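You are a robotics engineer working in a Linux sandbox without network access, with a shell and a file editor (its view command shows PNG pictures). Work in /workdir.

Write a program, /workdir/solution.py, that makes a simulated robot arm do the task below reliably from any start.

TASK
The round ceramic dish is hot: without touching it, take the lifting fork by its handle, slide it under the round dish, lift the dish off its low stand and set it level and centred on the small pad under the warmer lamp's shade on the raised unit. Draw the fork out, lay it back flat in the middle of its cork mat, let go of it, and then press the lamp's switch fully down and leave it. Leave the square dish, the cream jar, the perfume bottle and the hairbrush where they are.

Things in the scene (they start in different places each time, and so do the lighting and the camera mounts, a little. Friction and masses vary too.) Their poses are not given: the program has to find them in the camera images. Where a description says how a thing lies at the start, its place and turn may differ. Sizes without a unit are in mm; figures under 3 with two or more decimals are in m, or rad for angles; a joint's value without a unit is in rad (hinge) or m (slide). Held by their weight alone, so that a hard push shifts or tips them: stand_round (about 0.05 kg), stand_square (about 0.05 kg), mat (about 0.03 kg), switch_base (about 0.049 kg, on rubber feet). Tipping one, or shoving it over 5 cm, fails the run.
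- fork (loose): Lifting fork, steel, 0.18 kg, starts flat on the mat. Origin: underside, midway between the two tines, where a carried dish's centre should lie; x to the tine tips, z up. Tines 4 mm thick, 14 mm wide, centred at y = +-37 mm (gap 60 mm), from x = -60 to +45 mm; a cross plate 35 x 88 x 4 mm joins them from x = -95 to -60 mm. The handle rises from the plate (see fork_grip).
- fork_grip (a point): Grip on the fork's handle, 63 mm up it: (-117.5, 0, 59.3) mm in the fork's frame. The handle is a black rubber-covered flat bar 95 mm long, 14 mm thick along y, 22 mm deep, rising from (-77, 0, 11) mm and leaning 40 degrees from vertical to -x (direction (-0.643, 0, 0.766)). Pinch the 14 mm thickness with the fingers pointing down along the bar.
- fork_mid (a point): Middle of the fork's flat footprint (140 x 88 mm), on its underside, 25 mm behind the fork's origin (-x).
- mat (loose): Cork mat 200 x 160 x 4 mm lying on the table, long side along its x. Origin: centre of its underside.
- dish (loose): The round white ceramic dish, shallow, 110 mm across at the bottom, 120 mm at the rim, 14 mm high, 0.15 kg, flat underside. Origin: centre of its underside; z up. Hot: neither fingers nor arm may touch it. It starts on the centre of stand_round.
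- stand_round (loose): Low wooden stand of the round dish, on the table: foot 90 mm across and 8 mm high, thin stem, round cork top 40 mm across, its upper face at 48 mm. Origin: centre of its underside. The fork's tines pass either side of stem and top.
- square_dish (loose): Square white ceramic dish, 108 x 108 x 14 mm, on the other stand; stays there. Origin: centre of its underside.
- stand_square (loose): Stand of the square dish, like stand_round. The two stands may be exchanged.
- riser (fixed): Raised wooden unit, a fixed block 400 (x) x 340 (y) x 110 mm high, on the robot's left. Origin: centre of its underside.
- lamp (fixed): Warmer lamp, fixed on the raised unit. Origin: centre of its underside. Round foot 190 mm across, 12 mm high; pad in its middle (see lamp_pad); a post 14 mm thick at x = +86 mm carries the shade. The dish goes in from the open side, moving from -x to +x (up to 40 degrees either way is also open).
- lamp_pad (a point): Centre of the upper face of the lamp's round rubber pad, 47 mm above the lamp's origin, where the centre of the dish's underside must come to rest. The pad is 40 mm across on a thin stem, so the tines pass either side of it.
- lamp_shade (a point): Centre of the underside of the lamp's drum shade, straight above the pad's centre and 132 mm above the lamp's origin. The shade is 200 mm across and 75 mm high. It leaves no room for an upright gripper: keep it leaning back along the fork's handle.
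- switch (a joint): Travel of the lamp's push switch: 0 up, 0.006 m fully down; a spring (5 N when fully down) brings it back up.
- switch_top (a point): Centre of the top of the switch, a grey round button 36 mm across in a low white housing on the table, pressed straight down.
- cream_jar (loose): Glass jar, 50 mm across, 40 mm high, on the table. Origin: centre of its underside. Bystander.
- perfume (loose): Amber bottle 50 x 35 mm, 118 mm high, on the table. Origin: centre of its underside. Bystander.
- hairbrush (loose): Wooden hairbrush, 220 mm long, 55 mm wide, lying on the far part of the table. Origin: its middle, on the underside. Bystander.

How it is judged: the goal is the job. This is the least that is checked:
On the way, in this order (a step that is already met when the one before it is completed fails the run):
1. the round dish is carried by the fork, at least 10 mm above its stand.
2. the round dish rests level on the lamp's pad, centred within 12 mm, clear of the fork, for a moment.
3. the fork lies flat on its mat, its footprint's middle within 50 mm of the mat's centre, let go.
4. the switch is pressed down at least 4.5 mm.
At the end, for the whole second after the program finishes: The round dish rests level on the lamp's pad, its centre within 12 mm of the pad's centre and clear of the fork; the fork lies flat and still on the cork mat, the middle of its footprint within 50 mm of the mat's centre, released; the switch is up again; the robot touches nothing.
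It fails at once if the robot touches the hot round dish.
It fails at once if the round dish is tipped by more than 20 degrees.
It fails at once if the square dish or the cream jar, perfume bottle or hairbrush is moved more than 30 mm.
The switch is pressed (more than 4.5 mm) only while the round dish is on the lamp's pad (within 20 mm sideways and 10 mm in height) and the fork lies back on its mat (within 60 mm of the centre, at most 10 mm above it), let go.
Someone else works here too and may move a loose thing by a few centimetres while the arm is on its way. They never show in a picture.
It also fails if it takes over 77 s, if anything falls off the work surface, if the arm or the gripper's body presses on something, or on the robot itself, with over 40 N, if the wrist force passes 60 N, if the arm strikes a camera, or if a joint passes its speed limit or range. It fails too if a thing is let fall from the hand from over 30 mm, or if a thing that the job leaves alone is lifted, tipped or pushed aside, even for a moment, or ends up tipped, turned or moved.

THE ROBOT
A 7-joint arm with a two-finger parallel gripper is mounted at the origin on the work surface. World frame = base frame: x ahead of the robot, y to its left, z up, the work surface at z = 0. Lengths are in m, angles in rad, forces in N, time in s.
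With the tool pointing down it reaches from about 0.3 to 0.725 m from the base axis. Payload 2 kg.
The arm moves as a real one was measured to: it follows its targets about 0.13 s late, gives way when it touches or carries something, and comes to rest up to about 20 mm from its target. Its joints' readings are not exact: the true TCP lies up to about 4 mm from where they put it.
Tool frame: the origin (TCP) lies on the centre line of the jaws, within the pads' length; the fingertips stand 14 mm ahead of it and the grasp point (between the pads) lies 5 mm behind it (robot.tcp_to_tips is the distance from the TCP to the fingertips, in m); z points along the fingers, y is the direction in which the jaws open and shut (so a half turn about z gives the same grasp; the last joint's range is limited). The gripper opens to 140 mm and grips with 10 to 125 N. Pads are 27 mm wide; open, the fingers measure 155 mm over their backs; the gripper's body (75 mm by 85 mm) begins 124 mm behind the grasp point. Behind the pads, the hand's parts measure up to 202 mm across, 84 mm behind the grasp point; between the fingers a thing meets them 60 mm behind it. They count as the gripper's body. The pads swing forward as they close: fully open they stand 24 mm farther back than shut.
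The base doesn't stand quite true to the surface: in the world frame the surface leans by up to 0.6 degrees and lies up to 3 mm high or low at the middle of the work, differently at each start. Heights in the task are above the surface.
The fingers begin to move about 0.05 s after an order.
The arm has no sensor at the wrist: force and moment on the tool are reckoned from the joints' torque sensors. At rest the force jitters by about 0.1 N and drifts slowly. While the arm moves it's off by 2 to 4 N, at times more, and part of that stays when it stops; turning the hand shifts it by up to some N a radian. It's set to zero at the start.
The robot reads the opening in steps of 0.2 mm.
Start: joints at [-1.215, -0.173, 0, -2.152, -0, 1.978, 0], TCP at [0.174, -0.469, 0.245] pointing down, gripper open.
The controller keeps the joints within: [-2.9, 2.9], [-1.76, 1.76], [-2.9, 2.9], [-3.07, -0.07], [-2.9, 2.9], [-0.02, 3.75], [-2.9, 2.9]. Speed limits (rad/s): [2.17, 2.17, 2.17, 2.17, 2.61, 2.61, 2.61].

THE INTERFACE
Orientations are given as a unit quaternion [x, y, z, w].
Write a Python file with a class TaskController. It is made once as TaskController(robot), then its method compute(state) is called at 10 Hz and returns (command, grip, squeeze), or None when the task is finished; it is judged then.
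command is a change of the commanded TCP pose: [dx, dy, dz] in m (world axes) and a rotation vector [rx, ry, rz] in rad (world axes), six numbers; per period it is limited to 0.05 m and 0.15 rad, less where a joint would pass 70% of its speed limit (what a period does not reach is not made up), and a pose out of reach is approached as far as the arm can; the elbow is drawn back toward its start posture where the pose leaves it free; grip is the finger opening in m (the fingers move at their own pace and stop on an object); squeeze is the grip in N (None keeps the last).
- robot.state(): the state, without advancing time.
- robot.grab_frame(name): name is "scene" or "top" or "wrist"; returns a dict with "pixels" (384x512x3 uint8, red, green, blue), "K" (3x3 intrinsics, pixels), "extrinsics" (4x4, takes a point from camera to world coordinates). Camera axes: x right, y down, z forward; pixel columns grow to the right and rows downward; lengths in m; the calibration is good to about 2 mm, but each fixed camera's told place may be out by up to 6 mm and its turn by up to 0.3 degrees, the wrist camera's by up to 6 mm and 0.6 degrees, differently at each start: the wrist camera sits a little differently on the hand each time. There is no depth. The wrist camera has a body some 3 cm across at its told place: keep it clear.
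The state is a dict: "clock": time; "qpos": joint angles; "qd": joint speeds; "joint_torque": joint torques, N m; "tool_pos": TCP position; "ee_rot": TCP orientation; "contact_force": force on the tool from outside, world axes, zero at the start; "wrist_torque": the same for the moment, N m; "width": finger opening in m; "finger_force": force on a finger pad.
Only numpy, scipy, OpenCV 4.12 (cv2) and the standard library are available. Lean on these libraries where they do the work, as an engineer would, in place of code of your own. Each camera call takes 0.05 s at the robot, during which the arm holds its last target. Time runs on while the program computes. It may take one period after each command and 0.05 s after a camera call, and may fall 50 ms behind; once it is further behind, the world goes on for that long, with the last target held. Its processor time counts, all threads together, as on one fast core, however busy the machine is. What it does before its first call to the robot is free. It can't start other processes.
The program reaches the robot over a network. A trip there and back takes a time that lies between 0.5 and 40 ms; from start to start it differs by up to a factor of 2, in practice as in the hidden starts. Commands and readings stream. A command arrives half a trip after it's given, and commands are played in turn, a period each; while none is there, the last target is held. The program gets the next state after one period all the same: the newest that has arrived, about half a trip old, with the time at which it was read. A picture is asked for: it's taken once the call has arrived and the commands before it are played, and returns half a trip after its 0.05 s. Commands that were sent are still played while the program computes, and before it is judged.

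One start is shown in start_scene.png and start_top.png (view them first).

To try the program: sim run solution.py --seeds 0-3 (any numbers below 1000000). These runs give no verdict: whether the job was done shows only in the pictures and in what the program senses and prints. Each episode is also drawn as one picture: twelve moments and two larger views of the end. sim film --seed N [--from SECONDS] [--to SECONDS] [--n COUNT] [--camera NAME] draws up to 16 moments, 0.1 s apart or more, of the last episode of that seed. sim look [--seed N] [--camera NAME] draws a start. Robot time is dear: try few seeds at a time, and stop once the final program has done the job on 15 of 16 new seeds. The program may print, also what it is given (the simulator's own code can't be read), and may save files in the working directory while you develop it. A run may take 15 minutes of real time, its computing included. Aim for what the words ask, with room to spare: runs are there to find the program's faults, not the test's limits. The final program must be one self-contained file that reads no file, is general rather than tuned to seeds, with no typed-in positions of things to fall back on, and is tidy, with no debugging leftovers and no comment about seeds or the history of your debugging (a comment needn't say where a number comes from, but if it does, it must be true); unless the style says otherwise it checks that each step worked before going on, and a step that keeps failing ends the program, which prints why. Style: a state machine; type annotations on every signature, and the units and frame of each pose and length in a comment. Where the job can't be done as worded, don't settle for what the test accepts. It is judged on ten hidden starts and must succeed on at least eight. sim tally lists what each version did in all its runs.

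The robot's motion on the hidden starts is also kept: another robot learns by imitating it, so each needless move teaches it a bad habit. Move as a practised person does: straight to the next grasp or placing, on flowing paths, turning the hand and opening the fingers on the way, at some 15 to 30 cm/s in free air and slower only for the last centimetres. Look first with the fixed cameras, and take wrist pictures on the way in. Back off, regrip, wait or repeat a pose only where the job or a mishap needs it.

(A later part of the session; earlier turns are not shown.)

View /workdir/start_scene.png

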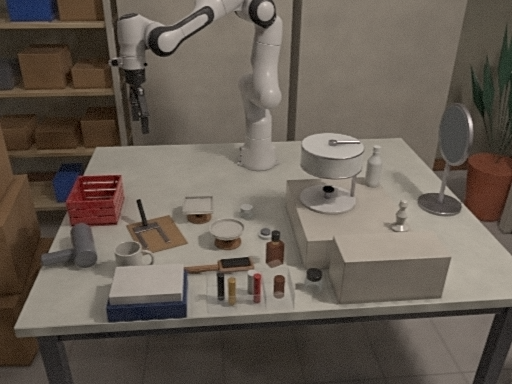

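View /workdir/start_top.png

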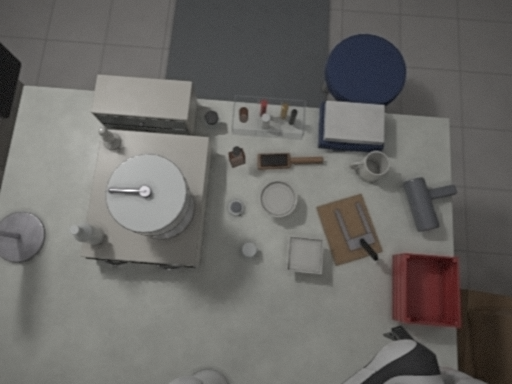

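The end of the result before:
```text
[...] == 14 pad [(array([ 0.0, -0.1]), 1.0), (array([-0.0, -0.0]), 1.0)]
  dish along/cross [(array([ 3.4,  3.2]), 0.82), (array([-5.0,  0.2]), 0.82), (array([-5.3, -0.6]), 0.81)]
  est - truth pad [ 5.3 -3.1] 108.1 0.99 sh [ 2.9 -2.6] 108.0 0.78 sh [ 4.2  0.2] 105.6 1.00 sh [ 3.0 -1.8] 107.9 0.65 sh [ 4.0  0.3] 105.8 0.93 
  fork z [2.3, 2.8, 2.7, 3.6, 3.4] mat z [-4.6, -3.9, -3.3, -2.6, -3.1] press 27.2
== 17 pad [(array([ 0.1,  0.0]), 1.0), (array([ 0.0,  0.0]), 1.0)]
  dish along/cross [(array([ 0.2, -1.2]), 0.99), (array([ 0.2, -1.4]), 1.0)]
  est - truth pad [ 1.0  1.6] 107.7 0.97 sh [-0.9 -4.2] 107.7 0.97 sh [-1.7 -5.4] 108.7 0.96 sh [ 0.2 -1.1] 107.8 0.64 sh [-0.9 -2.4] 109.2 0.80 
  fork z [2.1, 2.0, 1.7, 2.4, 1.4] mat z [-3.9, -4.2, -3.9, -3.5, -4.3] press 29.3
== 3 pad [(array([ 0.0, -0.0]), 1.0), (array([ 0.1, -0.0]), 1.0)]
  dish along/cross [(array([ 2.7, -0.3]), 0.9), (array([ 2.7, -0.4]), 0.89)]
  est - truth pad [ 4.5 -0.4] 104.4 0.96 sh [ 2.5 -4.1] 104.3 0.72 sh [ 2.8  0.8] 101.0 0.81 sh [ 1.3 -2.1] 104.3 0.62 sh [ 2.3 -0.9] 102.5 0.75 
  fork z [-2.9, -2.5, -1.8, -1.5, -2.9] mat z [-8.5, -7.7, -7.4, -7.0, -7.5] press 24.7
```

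```bash
cd /workdir; python3 dev/rep.py t 9 | sed -n '32,62p'; python3 dev/rep.py t 14 | sed -n '66,104p';python3 dev/rep.py t 17 | sed -n '145,192p'; python3 - <<'E'
import cv2,numpy as np
a=[cv2.imread(f'/workdir/pics/loc{s}.png')[640:] for s in (9,17)];cv2.imwrite('/workdir/pics/a.png',np.vstack(a))
E
sim film --seed 9 --from 4.5 --to 9 --n 12 --camera top
```

View /workdir/pics/a.png

```text
30 4.35 slide_under [ 522.9 -331.1   57.1] v3 e [-0.9  0.8  1.1] tr [ 1.4 -0.8  4.1] Fz-2.5 w12
31 4.60 slide_under [ 522.9 -331.1   57.1] v0 e [-0.9  0.8  1.1] tr [ 1.4 -0.6  4.3] Fz-2.7 w12
32 4.70 slide_under [ 522.3 -331.2   57.4] v7 e [-2.8  0.5  2.0] tr [ 0.8 -0.4  4.3] Fz-5.0 w12
33 4.80 slide_under [ 520.3 -331.2   59.6] v30 e [-3.8  0.0  3.4] tr [-0.1 -0.4  4.8] Fz-4.9 w12
34 4.90 slide_under [ 518.4 -330.8   64.7] v55 e [-3.1 -0.7  4.0] tr [-1.0 -0.6  5.5] Fz-4.1 w12
35 5.00 slide_under [ 518.9 -330.1   72.3] v76 e [-2.4 -1.2  3.0] tr [-1.7 -0.9  6.2] Fz-4.5 w12
36 5.10 slide_under [ 521.4 -328.9   80.7] v89 e [-1.6 -2.1  0.4] tr [-2.2 -1.4  6.5] Fz-3.8 w12
37 5.20 slide_under [ 524.6 -328.0   87.6] v76 e [ 0.2 -2.3 -3.3] tr [-2.4 -1.9  5.9] Fz-3.6 w12
38 5.30 slide_under [ 528.6 -328.2   91.3] v55 e [ 1.8 -1.2 -6.0] tr [-2.1 -2.3  4.6] Fz-3.6 w12
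39 5.40 slide_under [ 534.6 -328.7   91.8] v61 e [ 1.6  0.4 -6.4] tr [-1.8 -2.3  3.2] Fz-4.2 w12
40 5.50 slide_under [ 541.9 -328.3   89.5] v76 e [ 0.3  2.0 -4.4] tr [-1.9 -2.1  2.3] Fz-4.3 w12
41 5.60 slide_under [ 548.7 -325.9   85.9] v81 e [-0.8  3.1 -1.3] tr [-2.3 -1.9  2.0] Fz-3.4 w12
42 5.78 slide_under [ 559.6 -317.8   78.2] v89 e [-6.6  1.2  5.9] tr [-3.5 -1.4  3.3] Fz-4.2 w12
43 5.88 slide_under [ 561.0 -312.3   74.0] v70 e [-3.7  4.5  9.8] tr [-4.3 -1.1  5.4] Fz-5.1 w12
44 5.97 slide_under [ 561.2 -304.4   71.9] v82 e [-1.0  7.4 11.9] tr [-4.5 -1.1  8.0] Fz-5.2 w12
45 6.08 slide_under [ 562.0 -293.9   72.9] v106 e [-0.8  9.1 10.9] tr [-4.5 -1.1 10.4] Fz-4.8 w12
46 6.17 slide_under [ 563.2 -282.2   76.6] v123 e [-2.0  9.9  7.3] tr [-4.8 -0.9 12.0] Fz-5.1 w12
47 6.28 slide_under [ 563.1 -269.7   82.0] v136 e [-2.6  9.9  1.9] tr [-5.2 -0.8 12.4] Fz-5.1 w12
48 6.45 slide_under [ 558.0 -248.0   91.6] v139 e [ 1.7  0.7 -7.7] tr [-4.9 -0.7 10.7] Fz-4.4 w12
49 6.55 slide_under [ 555.2 -239.3   93.6] v93 e [ 4.0  4.0 -9.5] tr [-4.0 -0.5  8.6] Fz-3.5 w12
50 6.65 slide_under [ 554.1 -230.9   92.6] v85 e [ 4.8  6.4 -8.1] tr [-2.9 -0.2  6.8] Fz-3.3 w12
51 6.75 slide_under [ 553.9 -222.4   89.5] v90 e [ 4.7  6.8 -4.9] tr [-1.8  0.2  5.7] Fz-4.6 w12
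52 6.92 slide_under [ 554.6 -210.8   83.7] v74 e [ 3.7  2.2  1.0] tr [-1.0  0.5  5.9] Fz-4.1 w12
53 7.03 slide_under [ 555.2 -207.6   82.2] v36 e [ 2.9  3.7  2.7] tr [-0.3  1.2  6.5] Fz-4.6 w12
54 7.12 slide_under [ 555.9 -205.6   82.1] v21 e [ 2.2  4.7  2.9] tr [ 0.2  2.2  7.2] Fz-4.4 w12
55 7.22 slide_under [ 556.4 -204.3   82.1] v14 e [ 1.6  5.3  2.9] tr [ 0.5  3.4  7.8] Fz-4.6 w12
56 7.33 slide_under [ 556.8 -203.4   82.1] v11 e [ 1.2  5.1  2.9] tr [ 0.8  4.5  8.4] Fz-4.6 w12
57 7.42 slide_under [ 557.1 -202.5   82.1] v9 e [ 0.8  4.3  2.9] tr [ 0.9  5.5  9.1] Fz-4.6 w12
58 7.53 slide_under [ 557.4 -201.6   82.1] v9 e [ 0.5  3.4  2.9] tr [ 1.0  6.2  9.7] Fz-4.5 w12
59 7.62 slide_under [ 557.7 -200.7   82.1] v9 e [ 0.2  2.6  2.9] tr [  1.1   6.8  10.3] Fz-4.4 w12
60 7.72 slide_under [ 558.0 -200.1   82.1] v7 e [-0.0  1.9  2.9] tr [  1.1   7.2  11.0] Fz-4.3 w12
64 8.06 carry_dish [467.8 -77.5  83.3] v10 e [ 1.6 -1.2 -0.5] tr [ 2.4  0.6  9.1] Fz-2.6 w12
65 8.16 carry_dish [467.8 -77.4  83.3] v0 e [ 1.7 -1.2 -0.1] tr [ 2.8  0.3  9.1] Fz-2.6 w12
66 8.26 carry_dish [467.5 -78.3  83.9] v10 e [ 2.0 -0.4  0.6] tr [ 3.2  0.3  9.2] Fz-3.4 w12
67 8.36 carry_dish [467.2 -79.0  86.1] v24 e [ 2.3  0.4  0.8] tr [ 3.7  0.3  9.3] Fz-2.6 w12
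68 8.46 carry_dish [467.4 -79.7  90.0] v40 e [ 2.1  1.1  0.4] tr [ 4.2  0.6  9.5] Fz-2.5 w12
69 8.56 carry_dish [467.8 -80.2  95.1] v51 e [ 1.6  1.5 -0.4] tr [ 4.6  0.9  9.5] Fz-2.6 w12
70 8.66 carry_dish [467.9 -81.1 100.1] v51 e [ 1.6  2.5  0.4] tr [ 4.9  1.5  9.5] Fz-4.3 w12
71 8.76 carry_dish [467.8 -81.6 107.0] v69 e [ 1.7  2.9  3.0] tr [ 5.3  2.1  9.6] Fz-4.6 w12
72 8.86 carry_dish [467.5 -81.2 118.4] v114 e [ 2.0  2.6  5.4] tr [ 5.7  2.6  9.6] Fz-5.6 w12
73 8.96 carry_dish [467.6 -80.0 135.1] v167 e [ 2.1  1.7  6.7] tr [ 6.0  2.8  9.7] Fz-6.9 w12
74 9.06 carry_dish [470.0 -77.5 156.9] v221 e [ 0.7  0.7  5.3] tr [  5.8   2.4  10.1] Fz-3.7 w12
75 9.22 carry_dish [477.1 -69.8 190.4] v211 e [-3.5 -2.6 -8.9] tr [ 5.4  2.4  9.7] Fz-2.7 w12
76 9.32 carry_dish [479.7 -62.0 201.9] v140 e [-0.7 -2.4 -4.6] tr [ 5.4  2.1  9.3] Fz-3.9 w12
77 9.43 carry_dish [484.2 -48.8 210.7] v166 e [ 2.8 -3.7 -2.5] tr [ 6.0  1.2  9.1] Fz-3.9 w12
78 9.53 carry_dish [493.5 -32.4 217.0] v198 e [ 3.7 -4.8 -2.8] tr [ 6.9  0.2  8.7] Fz-3.6 w12
79 9.62 carry_dish [505.9 -16.3 219.7] v205 e [ 2.2 -3.9 -3.2] tr [ 7.5 -0.5  8.1] Fz-1.8 w12
80 9.72 carry_dish [519.5  -2.1 218.7] v197 e [-0.9 -1.0 -1.6] tr [ 7.5 -0.5  7.8] Fz-2.4 w12
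81 9.82 carry_dish [ 532.3   11.5  214.8] v190 e [-4.5  2.4  2.3] tr [ 6.6  0.1  8.3] Fz-4.3 w12
82 9.93 carry_dish [ 542.6   26.0  210.2] v184 e [-7.2  4.4  6.9] tr [ 5.1  1.0  9.8] Fz-4.9 w12
83 10.03 carry_dish [ 549.9   41.6  207.1] v175 e [-8.6  4.6 10.0] tr [  3.2   1.8  12.0] Fz-5.5 w12
84 10.20 carry_dish [ 555.5   65.8  207.8] v142 e [-9.7 -4.7  9.3] tr [  1.5   2.4  14.1] Fz-4.5 w12
85 10.30 carry_dish [ 556.1   74.3  209.7] v87 e [-7.4 -0.4  7.4] tr [  0.0   2.8  15.7] Fz-4.3 w12
86 10.40 carry_dish [ 557.3   82.6  210.7] v85 e [-6.7  2.8  6.4] tr [-1.5  3.0 17.1] Fz-4.9 w12
87 10.50 carry_dish [ 559.2   93.7  212.7] v114 e [-7.4  3.3  4.4] tr [-3.1  3.2 18.1] Fz-4.7 w12
88 10.60 carry_dish [ 558.6  107.2  215.9] v140 e [-5.7  1.6  1.1] tr [-4.4  3.4 18.3] Fz-4.1 w12
89 10.70 carry_dish [ 555.4  121.4  219.8] v150 e [-1.6 -0.5 -2.7] tr [-4.7  3.5 17.7] Fz-4.2 w12
90 10.80 carry_dish [ 552.0  135.0  222.8] v143 e [ 2.6 -1.7 -5.8] tr [-4.1  3.4 16.4] Fz-4.1 w12
91 10.90 carry_dish [ 549.9  147.6  223.9] v128 e [ 5.5 -1.8 -6.9] tr [-2.9  3.4 14.9] Fz-3.1 w12
92 11.07 carry_dish [ 549.0  164.7  222.0] v103 e [ 7.3 -6.3 -5.0] tr [-1.2  3.1 13.8] Fz-4.5 w12
93 11.17 carry_dish [ 549.6  171.7  221.0] v71 e [ 8.0 -1.1 -4.1] tr [  0.6   2.9  12.9] Fz-4.4 w12
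94 11.27 carry_dish [ 551.6  178.9  218.8] v78 e [ 7.4  2.4 -2.1] tr [  2.2   2.9  12.5] Fz-4.6 w12
95 11.37 carry_dish [ 554.7  186.7  216.2] v87 e [ 5.4  3.5  0.3] tr [  3.3   3.0  12.5] Fz-4.9 w12
96 11.53 carry_dish [ 559.5  197.2  213.0] v72 e [ 1.5 -0.1  3.4] tr [  3.6   3.2  13.3] Fz-3.9 w12
97 11.63 carry_dish [ 561.2  201.1  212.2] v44 e [ 0.3  1.6  4.0] tr [  3.7   3.4  14.2] Fz-4.1 w12
98 11.73 carry_dish [ 562.6  204.8  212.2] v39 e [-0.6  2.5  3.7] tr [  3.6   3.9  15.0] Fz-4.6 w12
99 11.83 carry_dish [ 563.2  208.1  212.8] v35 e [-0.9  2.5  2.9] tr [  3.4   4.4  15.6] Fz-4.9 w12
100 11.93 carry_dish [ 563.3  211.1  213.4] v30 e [-0.7  1.7  2.1] tr [  3.2   4.9  16.1] Fz-5.1 w12
101 12.03 set_dish_do [ 562.8  213.1  213.6] v21 e [-0.2  0.7  1.9] tr [  3.2   5.1  16.5] Fz-5.1 w12
102 12.13 set_dish_do [ 562.6  213.8  213.6] v7 e [ 0.1  0.2  1.8] tr [  3.2   5.1  16.9] Fz-5.1 w12
143 16.27 reach_switc [ 494.0 -386.8   57.0] v67 e [ 1.5  0.2 -1.8] tr [-5.6  2.1  5.7] Fz1.7 w60
144 16.38 reach_switc [ 486.6 -391.3   64.3] v113 e [ 2.9 -0.1  0.0] tr [-5.1  2.0  6.0] Fz2.1 w60
145 16.48 reach_switc [ 477.5 -397.0   77.2] v168 e [ 3.2 -1.2  0.6] tr [-4.5  1.5  6.2] Fz2.1 w60
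146 16.57 reach_switc [ 466.9 -402.0   94.3] v207 e [ 3.1 -2.9 -0.2] tr [-4.0  0.5  6.5] Fz2.3 w60
147 16.74 reach_switc [ 452.7 -403.1  122.3] v189 e [  6.7  -3.8 -12.1] tr [-4.0  0.5  6.1] Fz3.6 w60
148 16.84 reach_switc [ 446.3 -396.1  131.5] v132 e [ 4.4 -4.7 -7.9] tr [-3.8  0.5  5.5] Fz2.6 w60
149 16.94 reach_switc [ 441.3 -382.3  137.3] v157 e [ 3.0 -3.5 -4.0] tr [-3.4  0.4  5.1] Fz3.0 w60
150 17.04 reach_switc [ 439.8 -361.2  141.4] v216 e [ 0.9 -2.2 -2.3] tr [-3.4  0.4  4.8] Fz2.1 w60
151 17.14 reach_switc [ 440.2 -333.7  144.8] v276 e [-1.2 -3.0 -2.9] tr [-3.7  0.4  4.2] Fz1.7 w60
152 17.24 reach_switc [ 440.5 -303.7  147.9] v302 e [-2.3 -5.6 -4.4] tr [-4.2  0.5  3.3] Fz2.4 w60
153 17.34 reach_switc [ 439.0 -273.4  150.4] v304 e [-1.7 -8.3 -5.4] tr [-4.6  0.6  2.2] Fz1.0 w60
154 17.44 reach_switc [ 435.9 -244.6  151.7] v290 e [ 0.6 -9.5 -5.2] tr [-4.6  0.7  1.2] Fz1.3 w60
155 17.54 reach_switc [ 432.3 -217.1  151.8] v277 e [ 3.4 -9.5 -3.8] tr [-3.9  0.8  0.4] Fz2.2 w60
156 17.64 reach_switc [ 429.3 -190.2  151.5] v271 e [ 5.5 -8.8 -2.0] tr [-2.7  0.9  0.1] Fz1.4 w60
157 17.74 reach_switc [ 427.5 -163.4  151.5] v269 e [ 6.5 -8.0 -0.5] tr [-1.4  1.0  0.1] Fz1.8 w60
158 17.84 reach_switc [ 427.8 -137.4  152.0] v260 e [ 5.3 -6.5  0.5] tr [-0.2  1.1  0.3] Fz1.1 w60
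159 17.94 reach_switc [ 427.5 -109.5  152.8] v279 e [ 4.8 -6.9  1.1] tr [ 0.8  1.2  0.6] Fz1.7 w60
160 18.11 reach_switc [426.0 -70.8 152.8] v232 e [  5.6 -18.4   1.5] tr [ 1.9  1.2  0.6] Fz2.3 w60
161 18.21 reach_switc [422.5 -58.1 149.7] v136 e [ 8.4 -7.0  2.3] tr [ 3.7  1.4  0.9] Fz1.4 w60
162 18.31 reach_switc [421.1 -46.4 144.2] v130 e [ 9.5  1.6  1.3] tr [ 5.8  2.2  1.4] Fz2.3 w60
163 18.41 reach_switc [422.4 -35.2 133.1] v158 e [ 8.0  5.9  0.4] tr [ 7.5  3.8  1.9] Fz1.8 w60
164 18.57 reach_switc [425.7 -21.9 106.3] v180 e [  4.7   2.3  10.3] tr [ 8.6  5.0  2.0] Fz1.5 w54
165 18.68 reach_switc [429.8 -20.2  91.8] v152 e [ 0.9  5.3  5.3] tr [ 8.8  6.4  2.1] Fz2.2 w29
166 18.77 reach_switc [436.1 -18.0  77.1] v161 e [-5.2  4.5  1.5] tr [ 7.6  7.4  2.0] Fz1.4 w4
167 18.88 reach_switc [441.2 -14.3  62.9] v155 e [-10.1   0.9   0.9] tr [ 5.4  7.6  1.9] Fz0.6 w0
168 18.98 reach_switc [442.9 -10.5  50.6] v130 e [-11.6  -2.9   2.7] tr [ 2.9  7.0  1.9] Fz-0.4 w0
169 19.07 reach_switc [441.7  -7.9  41.8] v93 e [-10.4  -5.5   5.1] tr [ 0.6  5.8  2.3] Fz0.4 w0
170 19.18 reach_switc [439.1  -6.8  37.1] v55 e [-7.8 -6.7  6.3] tr [-1.1  4.3  3.2] Fz-0.0 w0
171 19.27 press_switc [437.3  -6.6  35.4] v25 e [-5.9 -6.9  5.9] tr [-2.4  2.8  4.4] Fz1.9 w0
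172 19.38 press_switc [437.2  -6.6  35.4] v1 e [-5.9 -6.9  5.1] tr [-3.7  1.3  5.0] Fz2.4 w0
173 19.48 press_switc [437.1  -6.8  35.1] v3 e [-5.7 -6.7  3.4] tr [-5.0 -0.2  5.3] Fz2.2 w-0
174 19.57 press_switc [436.5  -7.8  34.3] v15 e [-5.1 -5.7  1.8] tr [-6.1 -1.5  5.5] Fz2.6 w0
175 19.68 press_switc [435.7  -9.2  33.1] v20 e [-4.3 -4.4  0.5] tr [-7.0 -2.4  5.4] Fz3.3 w0
176 19.77 press_switc [435.0 -10.6  32.0] v19 e [-3.6 -2.9 -0.9] tr [-7.8 -3.1  5.2] Fz3.3 w0
177 19.88 press_switc [434.5 -11.8  31.1] v17 e [-3.1 -1.7 -2.5] tr [-8.5 -3.5  4.8] Fz3.4 w0
178 19.98 press_switc [434.0 -12.9  30.3] v14 e [-2.6 -0.6 -4.2] tr [-9.1 -3.6  4.2] Fz4.2 w0
179 20.07 press_switc [433.6 -13.7  29.6] v12 e [-2.2  0.2 -6.0] tr [-9.6 -3.6  3.3] Fz4.7 w0
180 20.18 press_switc [433.6 -13.9  29.4] v2 e [-2.2  0.3 -8.3] tr [-10.1  -3.5   2.1] Fz9.6 w0
181 20.27 press_switc [433.6 -13.9  29.3] v1 e [ -2.2   0.3 -10.8] tr [-10.6  -3.4   0.6] Fz11.0 w0
182 20.38 press_switc [433.6 -13.8  29.3] v1 e [ -2.2   0.3 -13.3] tr [-11.1  -3.4  -1.9] Fz11.4 w0
183 20.48 press_switc [433.6 -13.8  29.4] v1 e [ -2.2   0.3 -13.0] tr [-11.6  -3.3  -2.8] Fz9.6 w0
184 20.57 press_switc [433.4 -13.8  29.6] v3 e [-2.0  0.3 -9.8] tr [-12.0  -3.2  -3.0] Fz4.8 w-0
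185 20.68 press_switc [432.2 -14.4  31.0] v19 e [-0.8  0.9 -4.8] tr [-12.2  -3.0  -3.1] Fz3.2 w-0
186 20.77 press_switc [428.9 -15.7  35.4] v56 e [ 2.5  2.2  0.2] tr [-11.6  -2.6  -3.0] Fz0.8 w-0
187 20.88 press_switc [423.0 -16.9  41.9] v88 e [ 8.4  3.3  5.0] tr [-9.8 -1.8 -2.9] Fz-0.2 w-0
188 20.98 press_switc [419.8 -17.3  51.1] v98 e [ 11.5   3.8   7.3] tr [-7.3 -1.0 -2.7] Fz-0.1 w-0
189 21.07 press_switc [419.8 -16.9  62.1] v109 e [ 11.6   3.4   7.1] tr [-4.7 -0.2 -2.4] Fz0.5 w-0
190 21.18 press_switc [421.3 -15.8  71.9] v100 e [ 10.1   2.3   5.4] tr [-2.5  0.3 -1.9] Fz0.9 w-0
picture: /workdir/pics/part_0_9.png
```

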